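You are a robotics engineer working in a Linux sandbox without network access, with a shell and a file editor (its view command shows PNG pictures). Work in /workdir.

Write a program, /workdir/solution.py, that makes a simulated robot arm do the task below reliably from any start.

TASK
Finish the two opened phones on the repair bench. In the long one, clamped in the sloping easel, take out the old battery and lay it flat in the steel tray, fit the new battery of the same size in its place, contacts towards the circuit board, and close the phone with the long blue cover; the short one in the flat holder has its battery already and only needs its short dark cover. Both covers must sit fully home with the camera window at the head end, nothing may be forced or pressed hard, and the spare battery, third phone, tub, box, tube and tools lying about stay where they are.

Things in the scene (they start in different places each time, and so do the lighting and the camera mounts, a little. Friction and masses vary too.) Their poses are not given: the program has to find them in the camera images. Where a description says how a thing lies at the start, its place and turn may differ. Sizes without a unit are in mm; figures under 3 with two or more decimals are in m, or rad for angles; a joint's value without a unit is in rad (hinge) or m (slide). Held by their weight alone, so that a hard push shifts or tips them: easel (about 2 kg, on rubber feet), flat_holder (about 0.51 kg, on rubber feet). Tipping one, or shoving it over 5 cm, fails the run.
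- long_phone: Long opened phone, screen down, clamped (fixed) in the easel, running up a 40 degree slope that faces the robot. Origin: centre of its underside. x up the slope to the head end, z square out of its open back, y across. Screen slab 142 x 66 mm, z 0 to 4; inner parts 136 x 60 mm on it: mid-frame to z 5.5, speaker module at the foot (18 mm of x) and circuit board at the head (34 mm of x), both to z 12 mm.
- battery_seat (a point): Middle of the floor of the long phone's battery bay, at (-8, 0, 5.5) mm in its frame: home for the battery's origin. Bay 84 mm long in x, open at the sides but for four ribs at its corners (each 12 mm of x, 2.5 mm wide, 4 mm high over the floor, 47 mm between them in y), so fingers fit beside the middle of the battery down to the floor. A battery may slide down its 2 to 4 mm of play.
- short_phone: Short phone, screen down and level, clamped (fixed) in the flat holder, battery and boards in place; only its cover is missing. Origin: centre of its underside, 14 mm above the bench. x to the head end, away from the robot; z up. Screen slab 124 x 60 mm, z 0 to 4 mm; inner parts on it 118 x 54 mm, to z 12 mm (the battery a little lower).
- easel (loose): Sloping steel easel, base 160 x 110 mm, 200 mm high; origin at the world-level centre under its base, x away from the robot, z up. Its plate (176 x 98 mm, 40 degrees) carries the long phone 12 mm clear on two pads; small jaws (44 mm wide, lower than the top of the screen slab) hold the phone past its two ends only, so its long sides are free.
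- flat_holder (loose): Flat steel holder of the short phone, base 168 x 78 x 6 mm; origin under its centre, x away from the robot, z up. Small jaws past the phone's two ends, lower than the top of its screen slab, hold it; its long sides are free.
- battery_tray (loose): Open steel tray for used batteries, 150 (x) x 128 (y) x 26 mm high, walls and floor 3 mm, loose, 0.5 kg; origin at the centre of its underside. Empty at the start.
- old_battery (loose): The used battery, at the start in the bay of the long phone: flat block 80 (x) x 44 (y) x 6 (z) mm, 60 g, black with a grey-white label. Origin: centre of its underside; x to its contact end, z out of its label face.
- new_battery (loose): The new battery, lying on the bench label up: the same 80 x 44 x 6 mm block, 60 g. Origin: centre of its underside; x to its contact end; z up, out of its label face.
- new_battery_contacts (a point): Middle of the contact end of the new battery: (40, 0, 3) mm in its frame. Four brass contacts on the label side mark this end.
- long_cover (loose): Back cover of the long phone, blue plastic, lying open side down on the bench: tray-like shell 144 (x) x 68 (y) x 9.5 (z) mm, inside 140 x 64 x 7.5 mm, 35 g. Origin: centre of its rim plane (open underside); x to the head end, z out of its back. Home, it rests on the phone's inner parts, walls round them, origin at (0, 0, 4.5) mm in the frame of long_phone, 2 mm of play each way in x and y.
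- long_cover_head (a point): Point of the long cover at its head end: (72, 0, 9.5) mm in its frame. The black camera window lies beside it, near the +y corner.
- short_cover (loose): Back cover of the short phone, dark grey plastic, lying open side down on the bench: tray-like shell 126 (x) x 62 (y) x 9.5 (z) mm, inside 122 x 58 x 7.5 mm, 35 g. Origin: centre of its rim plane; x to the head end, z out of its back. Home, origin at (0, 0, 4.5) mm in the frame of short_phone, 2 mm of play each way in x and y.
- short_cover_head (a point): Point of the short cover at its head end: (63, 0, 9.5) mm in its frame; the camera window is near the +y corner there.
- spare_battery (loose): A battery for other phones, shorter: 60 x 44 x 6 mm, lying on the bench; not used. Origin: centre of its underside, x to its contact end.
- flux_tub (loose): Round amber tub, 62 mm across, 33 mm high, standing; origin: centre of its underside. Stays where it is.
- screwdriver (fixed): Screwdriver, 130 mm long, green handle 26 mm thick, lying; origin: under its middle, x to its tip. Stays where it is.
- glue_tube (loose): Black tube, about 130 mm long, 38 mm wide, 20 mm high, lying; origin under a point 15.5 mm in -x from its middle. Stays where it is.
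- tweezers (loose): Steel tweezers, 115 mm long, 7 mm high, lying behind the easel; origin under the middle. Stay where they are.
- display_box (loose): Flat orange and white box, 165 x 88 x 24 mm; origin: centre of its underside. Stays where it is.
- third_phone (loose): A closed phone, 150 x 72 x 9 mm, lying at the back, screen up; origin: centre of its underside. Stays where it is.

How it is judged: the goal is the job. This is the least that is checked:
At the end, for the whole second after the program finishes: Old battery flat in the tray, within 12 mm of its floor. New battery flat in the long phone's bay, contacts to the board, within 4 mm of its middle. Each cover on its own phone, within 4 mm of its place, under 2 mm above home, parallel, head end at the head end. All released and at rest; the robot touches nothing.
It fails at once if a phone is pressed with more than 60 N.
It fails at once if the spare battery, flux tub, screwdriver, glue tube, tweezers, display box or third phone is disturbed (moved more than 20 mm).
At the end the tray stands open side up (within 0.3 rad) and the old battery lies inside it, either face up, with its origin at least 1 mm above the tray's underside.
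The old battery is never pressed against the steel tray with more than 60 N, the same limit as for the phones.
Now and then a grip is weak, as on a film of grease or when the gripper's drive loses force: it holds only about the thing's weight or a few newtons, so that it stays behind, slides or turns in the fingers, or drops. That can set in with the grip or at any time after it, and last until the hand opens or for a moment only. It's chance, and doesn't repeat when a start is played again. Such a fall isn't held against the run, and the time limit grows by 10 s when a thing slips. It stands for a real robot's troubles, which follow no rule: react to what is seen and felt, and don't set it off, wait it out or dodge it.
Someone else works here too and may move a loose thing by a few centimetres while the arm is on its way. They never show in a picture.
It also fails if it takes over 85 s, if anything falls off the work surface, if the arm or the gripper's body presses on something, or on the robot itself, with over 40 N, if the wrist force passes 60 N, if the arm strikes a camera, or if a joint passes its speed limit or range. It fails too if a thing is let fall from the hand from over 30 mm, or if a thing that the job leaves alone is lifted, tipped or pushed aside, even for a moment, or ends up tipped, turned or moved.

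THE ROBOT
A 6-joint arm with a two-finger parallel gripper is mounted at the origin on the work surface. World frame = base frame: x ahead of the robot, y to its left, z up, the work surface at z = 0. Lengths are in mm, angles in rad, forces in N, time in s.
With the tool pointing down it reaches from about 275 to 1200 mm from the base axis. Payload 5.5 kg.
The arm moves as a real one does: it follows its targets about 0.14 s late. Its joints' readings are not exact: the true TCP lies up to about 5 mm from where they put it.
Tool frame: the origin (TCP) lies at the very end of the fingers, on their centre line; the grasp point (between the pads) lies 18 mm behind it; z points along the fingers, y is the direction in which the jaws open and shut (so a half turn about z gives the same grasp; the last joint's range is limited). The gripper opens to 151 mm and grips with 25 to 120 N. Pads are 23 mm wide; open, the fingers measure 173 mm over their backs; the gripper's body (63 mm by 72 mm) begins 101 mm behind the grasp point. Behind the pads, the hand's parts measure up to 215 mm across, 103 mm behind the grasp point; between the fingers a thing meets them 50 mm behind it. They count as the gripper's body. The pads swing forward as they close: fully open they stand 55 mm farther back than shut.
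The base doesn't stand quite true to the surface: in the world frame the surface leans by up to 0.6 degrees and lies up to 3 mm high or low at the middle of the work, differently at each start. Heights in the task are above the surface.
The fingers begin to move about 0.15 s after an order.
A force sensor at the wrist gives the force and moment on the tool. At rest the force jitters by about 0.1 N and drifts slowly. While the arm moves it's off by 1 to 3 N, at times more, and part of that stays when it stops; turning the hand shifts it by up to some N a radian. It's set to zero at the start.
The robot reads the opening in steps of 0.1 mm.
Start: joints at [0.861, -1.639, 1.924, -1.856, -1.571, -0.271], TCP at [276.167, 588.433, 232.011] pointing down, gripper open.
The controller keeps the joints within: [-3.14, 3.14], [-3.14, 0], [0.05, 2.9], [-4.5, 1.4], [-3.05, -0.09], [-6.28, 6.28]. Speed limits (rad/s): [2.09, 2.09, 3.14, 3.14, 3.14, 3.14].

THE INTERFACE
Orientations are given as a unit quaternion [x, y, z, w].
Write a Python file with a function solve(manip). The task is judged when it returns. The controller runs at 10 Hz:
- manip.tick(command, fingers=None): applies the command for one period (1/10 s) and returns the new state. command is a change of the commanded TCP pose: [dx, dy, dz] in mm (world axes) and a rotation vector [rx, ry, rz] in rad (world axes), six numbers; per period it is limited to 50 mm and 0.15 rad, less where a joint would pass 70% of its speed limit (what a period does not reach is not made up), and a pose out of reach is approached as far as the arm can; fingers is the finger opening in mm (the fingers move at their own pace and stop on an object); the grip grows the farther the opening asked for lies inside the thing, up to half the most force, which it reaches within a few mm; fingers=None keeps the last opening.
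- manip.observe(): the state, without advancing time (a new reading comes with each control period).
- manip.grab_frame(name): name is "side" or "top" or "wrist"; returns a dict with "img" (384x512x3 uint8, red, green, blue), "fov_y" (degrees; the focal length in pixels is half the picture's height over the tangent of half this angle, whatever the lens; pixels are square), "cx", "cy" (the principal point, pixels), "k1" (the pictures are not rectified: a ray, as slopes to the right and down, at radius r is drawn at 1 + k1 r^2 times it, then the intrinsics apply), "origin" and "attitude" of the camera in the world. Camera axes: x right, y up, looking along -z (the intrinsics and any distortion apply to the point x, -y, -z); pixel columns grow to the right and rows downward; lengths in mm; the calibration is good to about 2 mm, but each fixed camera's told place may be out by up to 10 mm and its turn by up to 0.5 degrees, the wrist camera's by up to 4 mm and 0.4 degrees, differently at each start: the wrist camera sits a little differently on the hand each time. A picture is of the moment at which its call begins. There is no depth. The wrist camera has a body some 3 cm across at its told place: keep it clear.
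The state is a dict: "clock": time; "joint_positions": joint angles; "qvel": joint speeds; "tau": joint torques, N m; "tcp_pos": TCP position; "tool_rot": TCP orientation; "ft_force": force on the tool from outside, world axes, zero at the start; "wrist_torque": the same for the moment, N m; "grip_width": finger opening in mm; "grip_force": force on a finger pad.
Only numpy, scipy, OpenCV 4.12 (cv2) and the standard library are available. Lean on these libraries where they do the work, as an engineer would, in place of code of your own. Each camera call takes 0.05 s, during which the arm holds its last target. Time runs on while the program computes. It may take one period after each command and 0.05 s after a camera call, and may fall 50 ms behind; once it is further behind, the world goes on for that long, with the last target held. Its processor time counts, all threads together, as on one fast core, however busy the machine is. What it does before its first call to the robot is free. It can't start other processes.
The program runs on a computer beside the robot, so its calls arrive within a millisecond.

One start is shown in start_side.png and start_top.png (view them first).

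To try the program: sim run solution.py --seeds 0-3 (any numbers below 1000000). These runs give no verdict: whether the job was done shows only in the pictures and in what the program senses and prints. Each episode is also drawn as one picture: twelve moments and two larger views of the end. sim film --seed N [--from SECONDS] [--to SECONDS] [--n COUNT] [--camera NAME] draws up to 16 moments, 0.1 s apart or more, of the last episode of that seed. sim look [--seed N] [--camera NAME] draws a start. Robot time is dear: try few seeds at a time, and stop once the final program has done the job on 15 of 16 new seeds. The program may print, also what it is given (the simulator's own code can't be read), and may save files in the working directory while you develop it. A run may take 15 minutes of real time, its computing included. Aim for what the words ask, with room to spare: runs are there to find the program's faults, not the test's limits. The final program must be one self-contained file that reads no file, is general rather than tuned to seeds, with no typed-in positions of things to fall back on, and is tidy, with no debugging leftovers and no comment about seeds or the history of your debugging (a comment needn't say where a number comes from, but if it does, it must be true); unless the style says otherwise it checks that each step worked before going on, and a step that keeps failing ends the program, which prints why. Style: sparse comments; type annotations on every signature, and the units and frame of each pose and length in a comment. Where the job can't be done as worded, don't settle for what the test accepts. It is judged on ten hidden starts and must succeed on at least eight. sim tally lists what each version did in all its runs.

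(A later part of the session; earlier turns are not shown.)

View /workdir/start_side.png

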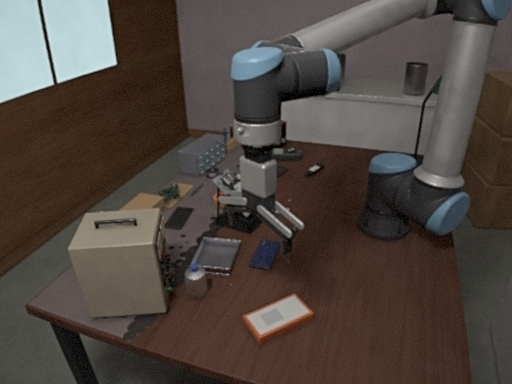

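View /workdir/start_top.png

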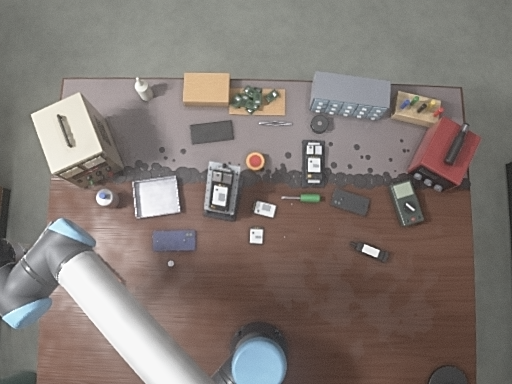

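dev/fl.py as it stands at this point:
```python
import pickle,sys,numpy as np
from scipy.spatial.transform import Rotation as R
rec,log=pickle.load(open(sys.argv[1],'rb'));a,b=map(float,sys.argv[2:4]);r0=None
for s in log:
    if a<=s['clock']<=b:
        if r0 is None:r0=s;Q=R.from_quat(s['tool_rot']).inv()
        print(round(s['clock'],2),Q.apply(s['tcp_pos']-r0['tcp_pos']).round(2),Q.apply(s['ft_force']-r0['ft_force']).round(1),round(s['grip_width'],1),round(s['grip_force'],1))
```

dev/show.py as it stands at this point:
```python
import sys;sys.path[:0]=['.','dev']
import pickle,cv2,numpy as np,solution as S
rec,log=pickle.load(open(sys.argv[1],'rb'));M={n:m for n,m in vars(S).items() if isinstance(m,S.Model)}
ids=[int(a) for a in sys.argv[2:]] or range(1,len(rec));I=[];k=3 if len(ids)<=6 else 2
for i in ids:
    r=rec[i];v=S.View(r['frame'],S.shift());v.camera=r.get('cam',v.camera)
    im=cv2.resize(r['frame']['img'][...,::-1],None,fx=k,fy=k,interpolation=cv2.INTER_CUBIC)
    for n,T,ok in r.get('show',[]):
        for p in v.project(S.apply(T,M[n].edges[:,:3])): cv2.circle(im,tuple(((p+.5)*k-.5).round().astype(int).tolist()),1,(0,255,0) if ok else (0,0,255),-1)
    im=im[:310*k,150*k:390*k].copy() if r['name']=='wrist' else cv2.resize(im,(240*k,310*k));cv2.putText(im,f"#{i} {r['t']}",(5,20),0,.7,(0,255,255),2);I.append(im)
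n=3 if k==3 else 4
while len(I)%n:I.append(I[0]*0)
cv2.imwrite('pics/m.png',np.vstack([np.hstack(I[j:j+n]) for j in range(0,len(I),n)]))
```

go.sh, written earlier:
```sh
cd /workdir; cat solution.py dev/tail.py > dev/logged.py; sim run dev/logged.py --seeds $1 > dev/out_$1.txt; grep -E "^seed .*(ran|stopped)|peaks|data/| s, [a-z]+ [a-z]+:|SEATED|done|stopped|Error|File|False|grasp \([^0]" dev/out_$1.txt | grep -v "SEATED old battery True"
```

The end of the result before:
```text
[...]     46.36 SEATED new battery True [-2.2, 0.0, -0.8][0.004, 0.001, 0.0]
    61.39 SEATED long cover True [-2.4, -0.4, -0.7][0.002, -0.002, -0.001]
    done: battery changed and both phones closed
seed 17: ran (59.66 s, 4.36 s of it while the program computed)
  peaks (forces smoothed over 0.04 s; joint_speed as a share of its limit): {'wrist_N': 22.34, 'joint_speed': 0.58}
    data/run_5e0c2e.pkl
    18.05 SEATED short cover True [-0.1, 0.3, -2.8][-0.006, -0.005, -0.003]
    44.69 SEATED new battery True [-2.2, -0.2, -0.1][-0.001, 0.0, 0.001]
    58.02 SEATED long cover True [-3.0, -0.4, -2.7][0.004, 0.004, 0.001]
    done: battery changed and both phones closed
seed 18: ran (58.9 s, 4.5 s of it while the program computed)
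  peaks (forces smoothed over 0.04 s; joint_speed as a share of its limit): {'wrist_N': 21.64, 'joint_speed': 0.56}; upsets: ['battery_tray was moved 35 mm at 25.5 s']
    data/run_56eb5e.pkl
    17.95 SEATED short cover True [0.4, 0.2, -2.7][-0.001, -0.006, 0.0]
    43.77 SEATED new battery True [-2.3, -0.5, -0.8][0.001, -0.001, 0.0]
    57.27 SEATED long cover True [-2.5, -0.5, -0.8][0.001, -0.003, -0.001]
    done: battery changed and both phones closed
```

```bash
cd /workdir; awk '/^seed 14: /,/^seed 15: /' dev/out_13-18.txt; python3 dev/fl.py data/run_3e3b81.pkl 9.0 11; python3 dev/show.py data/run_3e3b81.pkl 1 2 3; sim film --seed 14 --from 8.6 --to 10.3 --n 8 --camera wrist; grep "moved 35" -A30 dev/out_13-18.txt | grep -E "^ +2[4-9]"
```

View /workdir/pics/film_29_14.png

```text
seed 14: stopped at 10.26 s: the force at the wrist passed 60 N (10.26 s, 2.42 s of it while the program computed)
  peaks (forces smoothed over 0.04 s; joint_speed as a share of its limit): {'wrist_N': 69.36, 'joint_speed': 0.32}
  printed:
    data/run_3e3b81.pkl
    3.51 #1 obs short cover True [0.87, 0.87] [470.7, 297.0, -4.7][-0.123, -0.001, 0.0] d [ 3.1 -9.7 -4.6]
      grasp (0.0, array([0., 0.]))
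    4.43 #2 obs short cover True [0.79, 0.78, 0.62, 0.84, 0.75] [470.5, 297.1, -3.2][-0.122, -0.008, 0.002] d [-0.2  0.1  1.5]
    7.89 touch 8.87 of 16.0 F [-7.9 -1.2 17. ]
    9.29 #3 hold [0.9, 0.9, 0.9] [-0.9, 0.0, 4.9][0.0, 0.0, -0.0] 59.2 64
seed 15: ran (60.43 s, 4.23 s of it while the program computed)
9.09 [0. 0. 0.] [0. 0. 0.] 59.2 64.0
9.19 [-0.06  0.02 -1.84] [0.  0.  0.4] 59.2 64.0
9.29 [-0.12  0.05 -2.35] [-0.2  0.1  0.1] 59.2 64.0
9.53 [-0.4   0.18 -3.61] [-0.1 -0.1  1.6] 59.2 64.0
9.62 [ -0.48   0.22 -10.02] [-0.5 -0.3  1.9] 59.2 64.0
9.72 [ -0.46  -1.38 -22.96] [0.2 0.8 1.1] 59.2 64.0
9.82 [ -1.42 -13.11 -37.38] [ 1.3  4.2 -1.3] 59.2 64.0
9.93 [ -5.68 -43.59 -43.85] [-0.2  1.6 -0.1] 59.2 64.0
10.03 [-12.01 -82.99 -45.82] [-0.   1.2  0.9] 59.2 64.0
10.12 [ -18.82 -123.14  -46.31] [0.3 0.1 0.5] 59.2 64.0
10.22 [ -24.5  -154.07  -45.82] [-0.8  2.6 -4.4] 59.2 85.4
picture: /workdir/pics/part_1_14.png
    24.86 #11 hold [0.9, 0.9, 0.9] [-0.4, 0.0, 1.8][0.0, 0.0, -0.0] 40.1 62
    26.27 #12 hold [0.92, 0.92, 0.92] [-0.5, 0.0, 1.8][0.0, 0.0, -0.0] 40.1 62
    26.27 #12 obs tray True [0.41, 0.99] [644.8, -242.6, -1.2][-0.53, 0.0, 0.001] d [23.3 18.4 -0.4]
    29.88 touch 7.41 of 20.0 F [-1.1  0.3  4.5]
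```

```text
The path /workdir/pics/film_29_14.png does not exist. Please provide a valid path.
```

```bash
cd /workdir && cat -n solution.py
```

```bash
cd /workdir && ls pics | tail -50; cat dev/go.sh; sim tally
```

```text
     1	"""Change the long phone's battery and close both phones.
     2	
     3	The top camera finds things roughly, the wrist camera fits edge models to them, touch sets heights.
     4	Lengths are in mm, angles in rad, forces in N. A Pose is a 4 x 4 matrix; it maps a thing's own
     5	frame (as in the task) to the world frame unless a comment names another frame.
     6	"""
     7	from dataclasses import dataclass, field
     8	from typing import Any, Iterator, Optional, Sequence
     9	
    10	import cv2
    11	import numpy as np
    12	from scipy.ndimage import grey_opening
    13	from scipy.optimize import least_squares
    14	from scipy.spatial import ConvexHull
    15	from scipy.spatial.transform import Rotation, Slerp
    16	
    17	cv2.setNumThreads(1)
    18	
    19	Array = np.ndarray
    20	Pose = np.ndarray
    21	
    22	
    23	class Setback(Exception):
    24	    """A step went wrong in a way that another try may mend."""
    25	
    26	
    27	class Dropped(Setback):
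    28	    """The load has left the fingers."""
    29	
    30	
    31	class Failure(Exception):
    32	    """The job cannot be finished."""
    33	
    34	
    35	# ---------------------------------------------------------------- geometry
    36	
    37	def shift(x: float = 0.0, y: float = 0.0, z: float = 0.0) -> Pose:
    38	    pose = np.eye(4)
    39	    pose[:3, 3] = x, y, z
    40	    return pose
    41	
    42	
    43	def turn(x: float = 0.0, y: float = 0.0, z: float = 0.0) -> Pose:
    44	    """Rotation by a rotation vector, rad."""
    45	    pose = np.eye(4)
    46	    pose[:3, :3] = cv2.Rodrigues(np.array([x, y, z], float))[0]
    47	    return pose
    48	
    49	
    50	def from_quat(origin: Array, quat: Array) -> Pose:
    51	    return shift(*origin) @ turn(*Rotation.from_quat(quat).as_rotvec())
    52	
    53	
    54	def apply(pose: Pose, points: Array) -> Array:
    55	    return points @ pose[:3, :3].T + pose[:3, 3]
    56	
    57	
    58	def between(frame: Pose, pose: Pose) -> Pose:
    59	    """`pose` expressed in `frame`."""
    60	    return np.linalg.inv(frame) @ pose
    61	
    62	
    63	def twist(start: Pose, end: Pose) -> Array:
    64	    """Translation (mm) and rotation vector (rad) from start to end, world axes."""
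    65	    spin = Rotation.from_matrix(end[:3, :3] @ start[:3, :3].T).as_rotvec()
    66	    return np.r_[end[:3, 3] - start[:3, 3], spin]
    67	
    68	
    69	def distance(a: Pose, b: Pose) -> float:
    70	    return float(np.linalg.norm(a[:3, 3] - b[:3, 3]))
    71	
    72	
    73	def heading(pose: Pose) -> float:
    74	    return float(np.arctan2(pose[1, 0], pose[0, 0]))
    75	
    76	
    77	def wrap(angle: float) -> float:
    78	    return (angle + np.pi) % (2 * np.pi) - np.pi
    79	
    80	
    81	def level(pose: Pose, z: Optional[float] = None) -> Pose:
    82	    """The level pose of the same place and heading, at world height z if given."""
    83	    return shift(*pose[:2, 3], pose[2, 3] if z is None else z) @ turn(z=heading(pose))
    84	
    85	
    86	FLIP = turn(x=np.pi)  # tool axes in the frame of a thing gripped from above, camera at its +x end
    87	
    88	
    89	# ---------------------------------------------------------------- models
    90	# An edge is a row of a point (mm, model frame), a unit normal and a kind. A MARK gets darker
    91	# along its normal; an OUTLINE leaves the thing's own colour; a RIM is any change of colour.
    92	# All lengths in this section are in mm, in the frame of the thing modelled.
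    93	MARK, OUTLINE, RIM = 0, 1, 2
    94	
    95	
    96	def box_edges(x: Sequence[float], y: Sequence[float], z: float, kind: int = MARK,
    97	              dark: bool = False, pitch: float = 3.5) -> Array:
    98	    rows = []
    99	    for axis, (across, along) in enumerate(((x, y), (y, x))):
   100	        count = max(1, round((along[1] - along[0] - 3) / pitch))
   101	        for side, at in zip((-1, 1), across):
   102	            for t in np.linspace(along[0] + 1, along[1] - 1, 2 * count + 1)[1::2]:
   103	                row = np.array([t, t, z, 0, 0, 0, kind])
   104	                row[axis], row[3 + axis] = at, -side if dark else side
   105	                rows.append(row)
   106	    return np.array(rows)
   107	
   108	
   109	def disc_edges(x: float, y: float, z: float, radius: float, dark: bool = False,
   110	               count: int = 10) -> Array:
   111	    angle = np.arange(count) * 2 * np.pi / count
   112	    out = np.c_[np.cos(angle), np.sin(angle), np.zeros(count)]
   113	    return np.c_[out * radius + (x, y, z), -out if dark else out, np.full(count, MARK)]
   114	
   115	
   116	def label_edges(half: float, x: float = 0.0, z: float = 6.0) -> Array:
   117	    """Label, text block, code square and contacts of a battery of length 2 * half."""
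   118	    edges = np.vstack([
   119	        box_edges((3.5 - half, half - 9.6), (-21, 21), z),
   120	        box_edges((19 - half, half - 31), (-17.2, 4.8), z, dark=True),
   121	        box_edges((half - 26.4, half - 17.4), (7.4, 16.4), z, dark=True),
   122	        box_edges((half - 7, half - 3), (-11, 11), z, pitch=5)])
   123	    edges[:, 0] += x
   124	    return edges
   125	
   126	
   127	def cover_edges(length: float, width: float) -> Array:
   128	    x, y = length / 2, width / 2
   129	    lenses = [disc_edges(x - back, y - 15, 9.5, 4.5, count=18) for back in (13.6, 25.6)]
   130	    return np.vstack([box_edges((-x, x), (-y, y), 9.5, OUTLINE, pitch=3), *lenses])
   131	
   132	
   133	def phone_edges(x: float, y: float) -> Array:
   134	    """Shields, camera and brass plate on inner parts of half length x and half width y."""
   135	    return np.vstack([
   136	        box_edges((x - 31.7, x - 0.3), (2.5, y - 0.55), 11.7, pitch=2.5),
   137	        box_edges((x - 31.7, x - 0.3), (0.55 - y, -2.5), 11.7, pitch=2.5),
   138	        disc_edges(x - 8, y / 2, 12.3, 4.3, dark=True),
   139	        box_edges((4.5 - x, 13.5 - x), (y - 20, y - 7.8), 12)])
   140	
   141	
   142	@dataclass(frozen=True, eq=False)
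   143	class Model:
   144	    edges: Array
   145	    size: tuple[float, float, float]  # mm, model frame; the last is the height of the face seen
   146	    rest: float = 0.0  # mm, origin above the bench
   147	    lean: Pose = field(default_factory=shift)  # model frame in its level frame
   148	    yaw_range: float = np.pi  # rad, either side of world x
   149	    tint: Optional[tuple[float, float]] = None  # chroma of a plain face
   150	    grey: tuple[float, float] = (1, 255)  # usual range of the plain face's grey level
   151	    enough: float = 0.55  # least fit score that counts as seen
   152	    hints: Array = field(default_factory=lambda: np.empty((0, 7)))  # edges for searching only
   153	
   154	    def corners(self) -> Array:
   155	        x, y, z = self.size
   156	        return np.array([(i * x / 2, j * y / 2, k * z)
   157	                         for i in (-1, 1) for j in (-1, 1) for k in (0, 1)])
   158	
   159	
   160	SLOPE = np.radians(40)
   161	PLATE_HOLES = [disc_edges(x, y, -12, 1.8, dark=True, count=4)
   162	               for x in range(-70, 71, 28) for y in (-43, 43)]
   163	HOLDER_JAWS = [box_edges(x, (-20, 20), 3, pitch=7) for x in ((-71.6, -62.2), (62.2, 71.6))]
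   164	
   165	BATTERY = Model(label_edges(40), (80, 44, 6), enough=0.65)
   166	LONG_COVER = Model(cover_edges(144, 68), (144, 68, 9.5), tint=(0.0, 0.13))
   167	SHORT_COVER = Model(cover_edges(126, 62), (126, 62, 9.5), tint=(0.0, 0.0), grey=(1, 120))
   168	LONG_PHONE = Model(
   169	    np.vstack([phone_edges(68, 30), *PLATE_HOLES]), (142, 66, 12),
   170	    rest=135, lean=turn(y=-SLOPE), yaw_range=0.6,
   171	    hints=np.vstack([label_edges(40, -10, 11.5), box_edges((-88, 88), (-49, 49), -12),
   172	                     box_edges((-71, 71), (-33, 33), 4, dark=True)]))
   173	SHORT_PHONE = Model(
   174	    np.vstack([phone_edges(59, 27), label_edges(31, -8, 10.8), *HOLDER_JAWS]), (124, 60, 12),
   175	    rest=14, yaw_range=0.6)
   176	TRAY = Model(box_edges((-74, 74), (-63, 63), 26, RIM), (150, 128, 26),
   177	             yaw_range=np.pi / 2, tint=(0.0, 0.01), grey=(95, 400))
   178	SCREWDRIVER = Model(
   179	    np.vstack([box_edges((-67, 3), (-12.5, 12.5), 13, OUTLINE), box_edges((3, 65), (-2.8, 2.8), 13),
   180	               disc_edges(62, 0, 13, 3.2, count=16)]), (130, 26, 13),
   181	    tint=(-0.14, -0.11), enough=0.3)
   182	PARTS = (BATTERY, LONG_COVER, SHORT_COVER)
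   183	
   184	# Points on the screwdriver's outline, mm, its own frame; a battery fits under the shaft.
   185	SHAFT = box_edges((1, 69), (-3, 3), 0, pitch=2)[:, :3]
   186	HANDLE = box_edges((-65, 1), (-13, 13), 0, pitch=2)[:, :3]
   187	
   188	BATTERY_SEAT = shift(-8, 0, 5.5)  # long phone's frame
   189	COVER_SEAT = shift(0, 0, 4.5)  # either phone's frame
   190	TRAY_FLOOR = shift(0, 0, 3)  # tray's frame
   191	
   192	
   193	# ---------------------------------------------------------------- vision
   194	# Spread of a fitted pose about its guess: x, y, z (mm) and turns about them (rad), in the
   195	# model's frame without its lean.
   196	RESTING = np.array([15, 15, 8, 0.005, 0.005, 0.2])
   197	FELT = np.array([15, 15, 0.3, 0.005, 0.005, 0.2])
   198	ASKEW = np.array([15, 15, 15, 0.2, 0.2, 0.2])
   199	GRIPPED = np.array([8, 3, 2, 0.002, 0.005, 0.01])
   200	SLIPPED = np.array([15, 1, 8, 0.002, 0.3, 0.004])
   201	BLOOM = 0.16  # pixels by which bright faces usually look too big
   202	
   203	
   204	@dataclass
   205	class Fit:
   206	    pose: Pose
   207	    score: float  # 0 to 1, share of the edges in sight that the last view shows in place
   208	    weakest: float  # the same for the worst of the four sides
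   209	
   210	
   211	class View:
   212	    """One picture with its camera model and a mask of what is in sight."""
   213	
   214	    def __init__(self, frame: dict[str, Any], correction: Pose) -> None:
   215	        self.image = cv2.GaussianBlur(frame["img"].astype(np.float32), (0, 0), 0.6)
   216	        # Camera pose with z along the line of sight; `correction` acts in the world frame.
   217	        self.camera = correction @ from_quat(frame["origin"], frame["attitude"]) @ FLIP
   218	        self.focal = len(self.image) / 2 / np.tan(np.radians(frame["fov_y"]) / 2)  # pixels
   219	        self.centre = np.array([frame["cx"], frame["cy"]])
   220	        self.k1 = frame["k1"]
   221	        self.open = np.zeros(self.image.shape[:2], np.uint8)
   222	        self.open[3:-3, 3:-3] = 1
   223	
   224	    def project(self, points: Array) -> Array:
   225	        """World points (mm) to pixels."""
   226	        local = (points - self.camera[:3, 3]) @ self.camera[:3, :3]
   227	        ray = local[..., :2] / np.maximum(local[..., 2:], 1.0)
   228	        radius2 = np.minimum((ray * ray).sum(-1, keepdims=True), 1.5)
   229	        return self.centre + self.focal * ray * (1 + self.k1 * radius2)
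   230	
   231	    def hide(self, points: Array) -> None:
   232	        """Mask what lies behind the hull of some world points (mm)."""
   233	        hull = cv2.convexHull(np.round(self.project(points)).astype(np.int32))
   234	        cv2.fillConvexPoly(self.open, hull, 0)
   235	        cv2.polylines(self.open, [hull], True, 0, 5)
   236	
   237	    def sample(self, pixels: Array) -> tuple[Array, Array]:
   238	        """Colours and in-sight flags at a 2-D array of pixels."""
   239	        pixels = pixels.astype(np.float32)
   240	        return (cv2.remap(self.image, pixels, None, cv2.INTER_CUBIC),
   241	                cv2.remap(self.open, pixels, None, cv2.INTER_NEAREST) > 0)
   242	
   243	    def find_edges(self, model: Model, pose: Pose, reach: float) -> tuple[Array, ...]:
   244	        """Per model edge: nearest picture edge and normal (pixels), found flag, in-sight flag."""
   245	        points, normals, kind = model.edges[:, :3], model.edges[:, 3:6], model.edges[:, 6:]
   246	        pixel = self.project(apply(pose, points))
   247	        along = self.project(apply(pose, points + np.cross((0, 0, 1), normals))) - pixel
   248	        along /= np.linalg.norm(along, axis=1, keepdims=True) + 1e-9
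   249	        across = along[:, ::-1] * (-1, 1)
   250	        steps = np.arange(-reach - 2, reach + 2.1, 0.5)
   251	        line = pixel[:, None] + steps[:, None] * across[:, None]
   252	        colour = vivid(sum(self.sample(line + k * along[:, None])[0] for k in (-1, 0, 1)) / 3)
   253	        change = colour[:, 2:] - colour[:, :-2]
   254	        matt = grey_opening(colour, (1, 7, 1))  # without the glint along a bevel
   255	        foreign = np.linalg.norm(matt - matt[:, :2].mean(1, keepdims=True), axis=2)
   256	        slope = np.select([kind == MARK, kind == OUTLINE],
   257	                          [-change.mean(2), (foreign[:, 2:] - foreign[:, :-2]) / np.sqrt(3)],
   258	                          np.linalg.norm(change, axis=2) / np.sqrt(3))
   259	        left, mid, right = slope[:, :-2], slope[:, 1:-1], slope[:, 2:]
   260	        steps = steps[2:-2]
   261	        peak = np.where((mid >= left) & (mid >= right) & (mid > 4), mid, 0)
   262	        best = np.arange(len(pixel)), np.argmax(
   263	            np.sqrt(peak) * np.exp(-0.5 * (steps / reach) ** 2), axis=1)
   264	        bend = np.minimum(left[best] - 2 * mid[best] + right[best], -1e-6)
   265	        offset = steps[best[1]] + np.clip(0.25 * (left[best] - right[best]) / bend, -0.5, 0.5)
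   266	        seen = self.sample(pixel[None])[1][0]
   267	        return pixel + offset[:, None] * across, across, seen & (peak[best] > 0), seen
   268	
   269	    def search(self, model: Model, plane: Pose, reach: Sequence[float], yaws: Array,
   270	               cell: float, count: int) -> list[tuple[float, Pose]]:
   271	        """Strengths and poses of a model's best places on a plane.
   272	
   273	        `reach` is in mm, along x and y from the plane's origin; `cell` is the grid's pitch, mm.
   274	        """
   275	        face = plane @ shift(z=model.size[2])
   276	        margin = int(np.hypot(*model.size[:2]) / 2 / cell) + 12
   277	        nx, ny = (int(r / cell) for r in reach)
   278	        x, y = np.meshgrid(*(np.arange(-n - margin, n + margin + 1) * cell for n in (nx, ny)))
   279	        colour, seen = self.sample(self.project(apply(face, np.dstack([x, y, 0 * x]))))
   280	        maps = feature_maps(colour, seen, model)
   281	        eye = between(face, self.camera)[:3, 3]
   282	        best = np.full((2 * ny + 1, 2 * nx + 1), -np.inf, np.float32)
   283	        best_yaw = np.zeros(best.shape)
   284	        for yaw in yaws:
   285	            kernels = feature_kernels(model, yaw, eye, cell, margin)
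   286	            score = sum(cv2.matchTemplate(m, k, cv2.TM_CCORR)
   287	                        for m, k in zip(maps, kernels) if k.any())
   288	            best_yaw[score > best] = yaw
   289	            best = np.maximum(best, score)
   290	        poses = []
   291	        for _ in range(count):
< truncated lines 292-798 >
...l, [t for t in self.things if t is not thing])[:3]:
   799	            yield level(pose, thing.pose[2, 3] if thing.felt else None) @ thing.model.lean, 130.0
   800	
   801	    def find(self, thing: Thing) -> View:
   802	        """Get the whole of a thing into the wrist camera's picture and update its pose."""
   803	        opening = (thing.model if thing.model in PARTS else BATTERY).size[1] + 12
   804	        for guess, height in self.guesses(thing):
   805	            thing.pose = guess
   806	            view = self.look_at(guess, height, None if self.arm.load else opening)
   807	            if self.observe(thing, view):
   808	                return view
   809	        raise Failure(f"the {thing.name} cannot be found")
   810	
   811	    def check_screwdriver(self, part: Thing, view: View) -> None:
   812	        """Fix the screwdriver's pose with the wrist camera if it lies close to a part."""
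   813	        tool = self.screwdriver
   814	        outline = apply(between(part.pose, tool.pose), np.vstack([SHAFT, HANDLE]))
   815	        near = count_inside(outline, np.zeros(2), np.array(part.model.size[:2]) / 2 + (35, 50))
   816	        if not near or tool.view is not None:
   817	            return
   818	        tool.pose, tool.felt = level(tool.pose, part.pose[2, 3]), True
   819	        if not self.observe(tool, view):
   820	            over = shift(*tool.pose[:3, 3]) @ turn(z=heading(self.arm.target))
   821	            if not self.observe(tool, self.look_at(over, 90.0)):
   822	                raise Setback("the screwdriver next to it is not seen")
   823	
   824	    # ------------------------------------------------------------ picking
   825	
   826	    def pick(self, part: Thing, view: View) -> None:
   827	        """Grip a part that `view` shows across its width, lift it and check the hold."""
   828	        arm, model = self.arm, part.model
   829	        on_bench = part.pose[2, 3] < 10 + np.mean(self.bench or [5.0]) and part.pose[2, 2] > 0.99
   830	        opening = model.size[1] + (10 if model is BATTERY else 12 if self.centred else 18)
   831	        offset, slide = 0.0, np.zeros(2)  # mm, part's frame
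   832	        if on_bench:
   833	            self.check_screwdriver(part, view)
   834	            offset, slide = plan_grasp(view, part, self.screwdriver.pose, opening)
   835	        grasp = shift(offset, 0, -swing(opening)) @ FLIP  # TCP, part's frame, tips at its base
   836	
   837	        before = part.pose
   838	        arm.travel(part.pose @ shift(z=34) @ grasp, opening)
   839	        view = arm.look()
   840	        if not self.observe(part, view):
   841	            raise Setback("it is no longer where it was seen")
   842	        change = between(before, part.pose)
   843	        if np.hypot(*change[:2, 3]) > 5 or abs(heading(change)) > 0.1:
   844	            raise Setback("it has been moved")
   845	        in_bay = (part is self.old_battery and not on_bench and self.observe(self.long_phone, view)
   846	                  and self.seated(part, self.long_phone, BATTERY_SEAT))
   847	
   848	        down = -part.pose[:3, 2]
   849	        margin = 8.0 if not self.touches else 4.5 if on_bench or in_bay else 12.0  # mm, along down
   850	        arm.move(part.pose @ shift(z=margin) @ grasp)
   851	        contact = arm.touch(down, margin + (max(margin, 5.0) if on_bench or in_bay else 0.5))
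   852	        self.hold_felt = contact is not None and (on_bench or in_bay)
   853	        if contact is None:
   854	            contact = part.pose @ grasp
   855	        if self.hold_felt:
   856	            self.learn_height(part, contact @ np.linalg.inv(grasp), in_bay)
   857	        for thing in self.things:
   858	            thing.view = None
   859	        self.close(part, contact, opening, offset)
   860	
   861	        if slide.any():
   862	            arm.move(shift(z=1.0) @ arm.target)
   863	            part.pose = part.pose @ shift(*slide)
   864	            arm.move(shift(*part.pose[:3, :2] @ slide) @ arm.target, 6.0)
   865	            arm.settle(1.5)
   866	        if on_bench:
   867	            part.spot = level(part.pose)
   868	        if abs(offset) > grip_limit(model):
   869	            self.release(part, None, part.pose)
   870	            raise Setback("it was drawn clear of the screwdriver, to be gripped in the middle")
   871	        arm.move(shift(*-25 * down) @ arm.target, 10.0)
   872	        view = arm.look()
   873	        if model is BATTERY or not self.centred:
   874	            self.centre_camera(part, view)
   875	        self.check_hold(part, view)
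   876	
   877	    def centre_camera(self, part: Thing, view: View) -> None:
   878	        """The fingers centre and align a part, so any y or yaw seen in it is the camera's error."""
   879	        arm = self.arm
   880	        held = arm.tool @ arm.hold
   881	        result = fit([view], part.model, held, GRIPPED, (7, 5, 3, 2, 1.5))
   882	        if result.score > 0.7:
   883	            seen = between(held, result.pose)
   884	            centring = turn(z=heading(seen)) @ shift(y=seen[1, 3])
   885	            view.camera = arm.tool @ centring @ between(arm.tool, view.camera)
   886	            arm.mount, self.centred = centring @ arm.mount, True
   887	
   888	    def learn_height(self, part: Thing, felt: Pose, in_bay: bool) -> None:
   889	        """Use the pose that touch gives a part to correct the camera and the height of its rest."""
   890	        error = between(part.pose, felt)[2, 3]
   891	        if self.touches and abs(error) > 4:
   892	            return
   893	        self.touches += 1
   894	        self.arm.mount = shift(z=-error / self.touches) @ self.arm.mount
   895	        part.pose = felt
   896	        if in_bay:
   897	            self.feel(self.long_phone, BATTERY_SEAT, felt)
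   898	        else:
   899	            self.bench.append(felt[2, 3])
   900	
   901	    def feel(self, base: Thing, seat: Pose, touched: Pose) -> None:
   902	        """Set the height of a base from the pose at which a part's underside met its seat."""
   903	        base.pose = base.pose @ shift(z=between(base.pose @ seat, touched)[2, 3])
   904	        base.felt = True
   905	
   906	    def close(self, part: Thing, contact: Pose, opening: float, offset: float) -> None:
   907	        """Grip from the TCP pose `contact`, backing off by as much as the pads swing forward.
   908	
   909	        `opening` is the fingers' present one and `offset` their x in the part's frame, both mm.
   910	        """
   911	        arm, width = self.arm, part.model.size[1]
   912	        arm.step(contact @ shift(z=swing(width) - swing(opening) - TIP_GAP))
   913	        arm.step(arm.target, width + 1)
   914	        arm.step(arm.target)
   915	        arm.step(arm.target @ shift(z=swing(width - SQUEEZE) - swing(width) - 0.3), width - 12)
   916	        reached = arm.set_fingers(width - 12)
   917	        if not -SQUEEZE - 3 < reached - width < 2:
   918	            arm.set_fingers(opening)
   919	            arm.move(arm.target @ shift(z=-30))
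   920	            raise Setback(f"the fingers closed to {reached:.1f} mm")
   921	        arm.load, arm.hold = part.model, shift(-offset, 0, TIP_GAP - swing(reached)) @ FLIP
   922	
   923	    def check_hold(self, part: Thing, view: View) -> None:
   924	        """Measure how the part sits in the fingers and mask it in the view."""
   925	        arm, model = self.arm, part.model
   926	        guess = arm.tool @ arm.hold
   927	        firm = best_of(*(fit([view], model, guess, GRIPPED, reaches)
   928	                         for reaches in ((2, 1.5), (7, 5, 3, 2, 1.5))))
   929	        seen = between(guess, firm.pose)
   930	
   931	        # Between the pads the part can only slide in x and z and turn about y.
   932	        slipped = fit([view], model, guess @ shift(seen[0, 3], 0, seen[2, 3]), SLIPPED)
   933	        for pitches in ((-0.3, 0.0, 0.3), (-0.6, 0.6), (-0.9, 0.9)):
   934	            if max(firm.score, slipped.score) < model.enough + 0.08:
   935	                slipped = best_of(slipped, *(
   936	                    fit([view], model, guess @ shift(x) @ turn(y=pitch), SLIPPED, (9, 5, 3, 1.5))
   937	                    for x in (-18, 0, 18) for pitch in pitches))
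   938	        if max(firm.score, slipped.score) < model.enough - 0.1:
   939	            raise Setback("it is not seen in the fingers")
   940	        lead = 0.08 if tilt_between(slipped.pose, guess) > 0.06 else 0.15
   941	        if slipped.score > firm.score + lead:
   942	            arm.hold = between(arm.tool, slipped.pose)
   943	        else:
   944	            x, y, z = seen[:3, 3]
   945	            doubt = 2.0 if model is BATTERY else 3.5  # mm, error of a height from one picture
   946	            arm.hold = arm.hold @ shift(x, 0.0 if self.centred else y, z if abs(z) > doubt else 0.0)
   947	        view.hide(apply(arm.tool @ arm.hold, model.corners()))
   948	
   949	    # ------------------------------------------------------------ placing
   950	
   951	    def tool_for(self, pose: Pose) -> Pose:
   952	        """TCP pose that puts the load at a pose."""
   953	        return pose @ np.linalg.inv(self.arm.hold)
   954	
   955	    def approach(self, part: Thing, base: Thing, seat: Pose) -> None:
   956	        """Stop short of the seat, where one picture shows both the load and the base."""
   957	        arm = self.arm
   958	        aside = 0.0 if base.felt else 45.0  # mm, a second viewpoint gives the depth
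   959	        for _ in range(5):
   960	            before, hold = base.pose, arm.hold
   961	            if base is self.tray:
   962	                arm.travel(shift(*base.pose[:3, 3] + (-85, 0, 100)) @ FLIP)
   963	            else:
   964	                self.insist_on_hold(part)
   965	                back = 30 if part.model is BATTERY else 60  # mm, seat's frame
   966	                arm.travel(self.tool_for(base.pose @ seat @ shift(-back, aside, 32 + aside / 4)))
   967	            view = arm.look()
   968	            self.check_hold(part, view)
   969	            if not self.observe(base, view):
   970	                self.find(base)
   971	            elif (not aside and distance(before, base.pose) < 30
   972	                  and tilt_between(hold, arm.hold) < 0.05):
   973	                return
   974	            aside = 0.0
   975	        raise Setback(f"it could not be lined up with the {base.name}")
   976	
   977	    def insist_on_hold(self, part: Thing) -> None:
   978	        """Lay the part back on the bench if it sits too badly in the fingers to be fitted."""
   979	        hold = self.arm.hold
   980	        if tilt_between(hold, FLIP) > 0.15 or abs(hold[0, 3]) > grip_limit(part.model) + 2:
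   981	            self.lay(part, part.spot, 5.0)
   982	            raise Setback("it sat badly in the fingers and was laid down")
   983	
   984	    def lay(self, part: Thing, spot: Pose, margin: float) -> None:
   985	        """Lay the load on a level spot whose height is known to `margin` mm."""
   986	        arm = self.arm
   987	        pitch = np.clip(twist(FLIP, arm.hold)[4], -0.4, 0.4)
   988	        tool = spot @ FLIP @ turn(y=-pitch) @ shift(*-arm.hold[:3, 3])
   989	        points = np.vstack([apply(arm.hold, part.model.corners()),
   990	                            *hand_hulls(arm.state["grip_width"])])
   991	        tool = shift(z=spot[2, 3] - apply(tool, points)[:, 2].min()) @ tool
   992	        arm.travel(shift(z=42) @ tool)
   993	        arm.move(shift(z=margin) @ tool)
   994	        contact = arm.touch(np.array([0.0, 0.0, -1.0]), 2 * margin + 2)
   995	        self.release(part, contact, spot)
   996	
   997	    def insert(self, part: Thing, base: Thing, seat: Pose) -> None:
   998	        """Lower the load squarely into its seat; let go only once it has gone all the way in."""
   999	        arm, model = self.arm, part.model
  1000	        self.insist_on_hold(part)
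  1001	        home, down = base.pose @ seat, -base.pose[:3, 2]
  1002	        tips = apply(np.linalg.inv(arm.hold), hand_hulls(arm.state["grip_width"])[1])
  1003	        proud = max(0.0, -tips[:, 2].min()) if model is BATTERY else 0.0  # mm, tips below the load
  1004	        entry, sunk = (8.5, proud + 3.2) if model is BATTERY else (10.5, 4.6)  # mm over the seat
  1005	        if not self.hold_felt:
  1006	            entry, sunk = entry + 3, sunk + 2.5
  1007	        arm.move(self.tool_for(home @ shift(z=entry + 4)), 25.0)
  1008	        for nudge in NUDGES:
  1009	            arm.move(self.tool_for(home @ shift(*nudge, entry)))
  1010	            self.expect_hold(part, down)
  1011	            contact = arm.touch(down, entry + (2.5 if base.felt else 5))
  1012	            if contact is None:
  1013	                self.check_hold(part, arm.look())
  1014	            reached = (arm.tool if contact is None else contact) @ arm.hold
  1015	            rise = between(home, reached)[2, 3]
  1016	            if rise < sunk:
  1017	                if contact is not None and self.hold_felt and not base.felt and abs(rise) < 3:
  1018	                    self.feel(base, seat, reached)
  1019	                self.release(part, contact, base.pose @ seat)
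  1020	                return
  1021	            arm.move(shift(*(rise - entry - 1) * down) @ self.tool_for(reached))
  1022	        arm.move(shift(*-25 * down) @ arm.target)
  1023	        self.lay(part, part.spot, 5.0)
  1024	        raise Setback(f"it stopped {rise:.1f} mm above its seat and was laid down")
  1025	
  1026	    def expect_hold(self, part: Thing, down: Array) -> None:
  1027	        """Back away against the world direction `down` if the load has shifted in the fingers."""
  1028	        arm = self.arm
  1029	        hold = arm.hold
  1030	        self.check_hold(part, arm.look())
  1031	        if abs(arm.hold[0, 3] - hold[0, 3]) > 1.3 or tilt_between(hold, arm.hold) > 0.06:
  1032	            arm.move(shift(*-15 * down) @ arm.target)
  1033	            raise Setback("it has shifted in the fingers")
  1034	        arm.hold = hold
  1035	
  1036	    def release(self, part: Thing, contact: Optional[Pose], pose: Pose) -> None:
  1037	        """Let go of a part, expected to come to rest at `pose`, and draw back to see it."""
  1038	        arm = self.arm
  1039	        if contact is not None:
  1040	            arm.step(shift(*0.3 * pose[:3, 2]) @ contact)
  1041	        part.pose, arm.load = pose, None
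  1042	        arm.set_fingers(part.model.size[1] + (10 if part.model is BATTERY else 14))
  1043	        arm.follow([arm.target, shift(*15 * pose[:3, 2]) @ arm.target,
  1044	                    shift(*pose[:3, :3] @ (-10, 0, 42)) @ arm.target], 12.0)
  1045	
  1046	
  1047	def solve(manip: Any) -> None:
  1048	    try:
  1049	        Job(manip).run()
  1050	        print("done: battery changed and both phones closed")
  1051	    except (Failure, Setback) as reason:
  1052	        print(f"stopped: {reason}")
```

```text
film_22_5.png
film_22_6.png
film_22_7.png
film_22_8.png
film_22_9.png
film_23_10.png
film_24_11.png
film_25_12.png
film_26_10.png
film_27_11.png
film_28_10.png
film_2_0.png
film_34_13.png
film_34_14.png
film_34_15.png
film_34_16.png
film_34_17.png
film_34_18.png
film_3_0.png
film_4_0.png
film_6_0.png
film_9_0.png
film_9_1.png
film_9_2.png
look_1.png
look_10.png
look_11.png
look_12.png
look_13.png
look_14.png
look_15.png
look_16.png
look_17.png
look_18.png
look_19.png
look_2.png
look_20.png
look_21.png
look_22.png
look_3.png
look_4.png
look_5.png
look_6.png
look_7.png
look_8.png
look_9.png
m.png
m2.png
part_0_3.png
part_1_14.png
cd /workdir; cat solution.py dev/tail.py > dev/logged.py; sim run dev/logged.py --seeds $1 > dev/out_$1.txt; grep -E "^seed .*(ran|stopped)|peaks|data/| s, [a-z]+ [a-z]+:|SEATED|done|stopped|Error|File|False|grasp \([^0]" dev/out_$1.txt | grep -v "SEATED old battery True"
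versions 1-5: 5 runs
version 6, dev/logged.py: 1 runs, on seeds 0; peak wrist force 22 N, highest fall 0 mm, largest shift of a thing to be left alone 0 mm
version 7, dev/logged.py: 3 runs, on seeds 0-2; peak wrist force 22 N, highest fall 3 mm, largest shift of a thing to be left alone 0 mm
version 8, dev/logged.py: 4 runs, on seeds 0-3; peak wrist force 61 N, highest fall 43 mm, largest shift of a thing to be left alone 0 mm
version 9, dev/logged.py: 3 runs, on seeds 2-4; peak wrist force 32 N, highest fall 0 mm, largest shift of a thing to be left alone 0 mm
version 10, dev/logged.py: 6 runs, on seeds 4-9; peak wrist force 25 N, highest fall 1 mm, largest shift of a thing to be left alone 0 mm
version 11, dev/f1.py: 1 runs, on seeds 10; peak wrist force 28 N, highest fall 1 mm, largest shift of a thing to be left alone 0 mm
version 12, dev/f2.py: 1 runs, on seeds 11; peak wrist force 26 N, highest fall 0 mm, largest shift of a thing to be left alone 0 mm
version 13, dev/f3.py: 1 runs, on seeds 12; peak wrist force 22 N, highest fall 1 mm, largest shift of a thing to be left alone 0 mm
version 14, dev/f1.py: 1 runs, on seeds 10; peak wrist force 14 N, highest fall 1 mm, largest shift of a thing to be left alone 0 mm
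version 15, dev/f2.py: 1 runs, on seeds 11; peak wrist force 18 N, highest fall 1 mm, largest shift of a thing to be left alone 0 mm
version 16, dev/f1.py: 1 runs, on seeds 10; peak wrist force 17 N, highest fall 1 mm, largest shift of a thing to be left alone 0 mm
version 17, dev/logged.py: 6 runs, on seeds 13-18; peak wrist force 69 N, highest fall 1 mm, largest shift of a thing to be left alone 0 mm
The program as it stands hasn't run.
```

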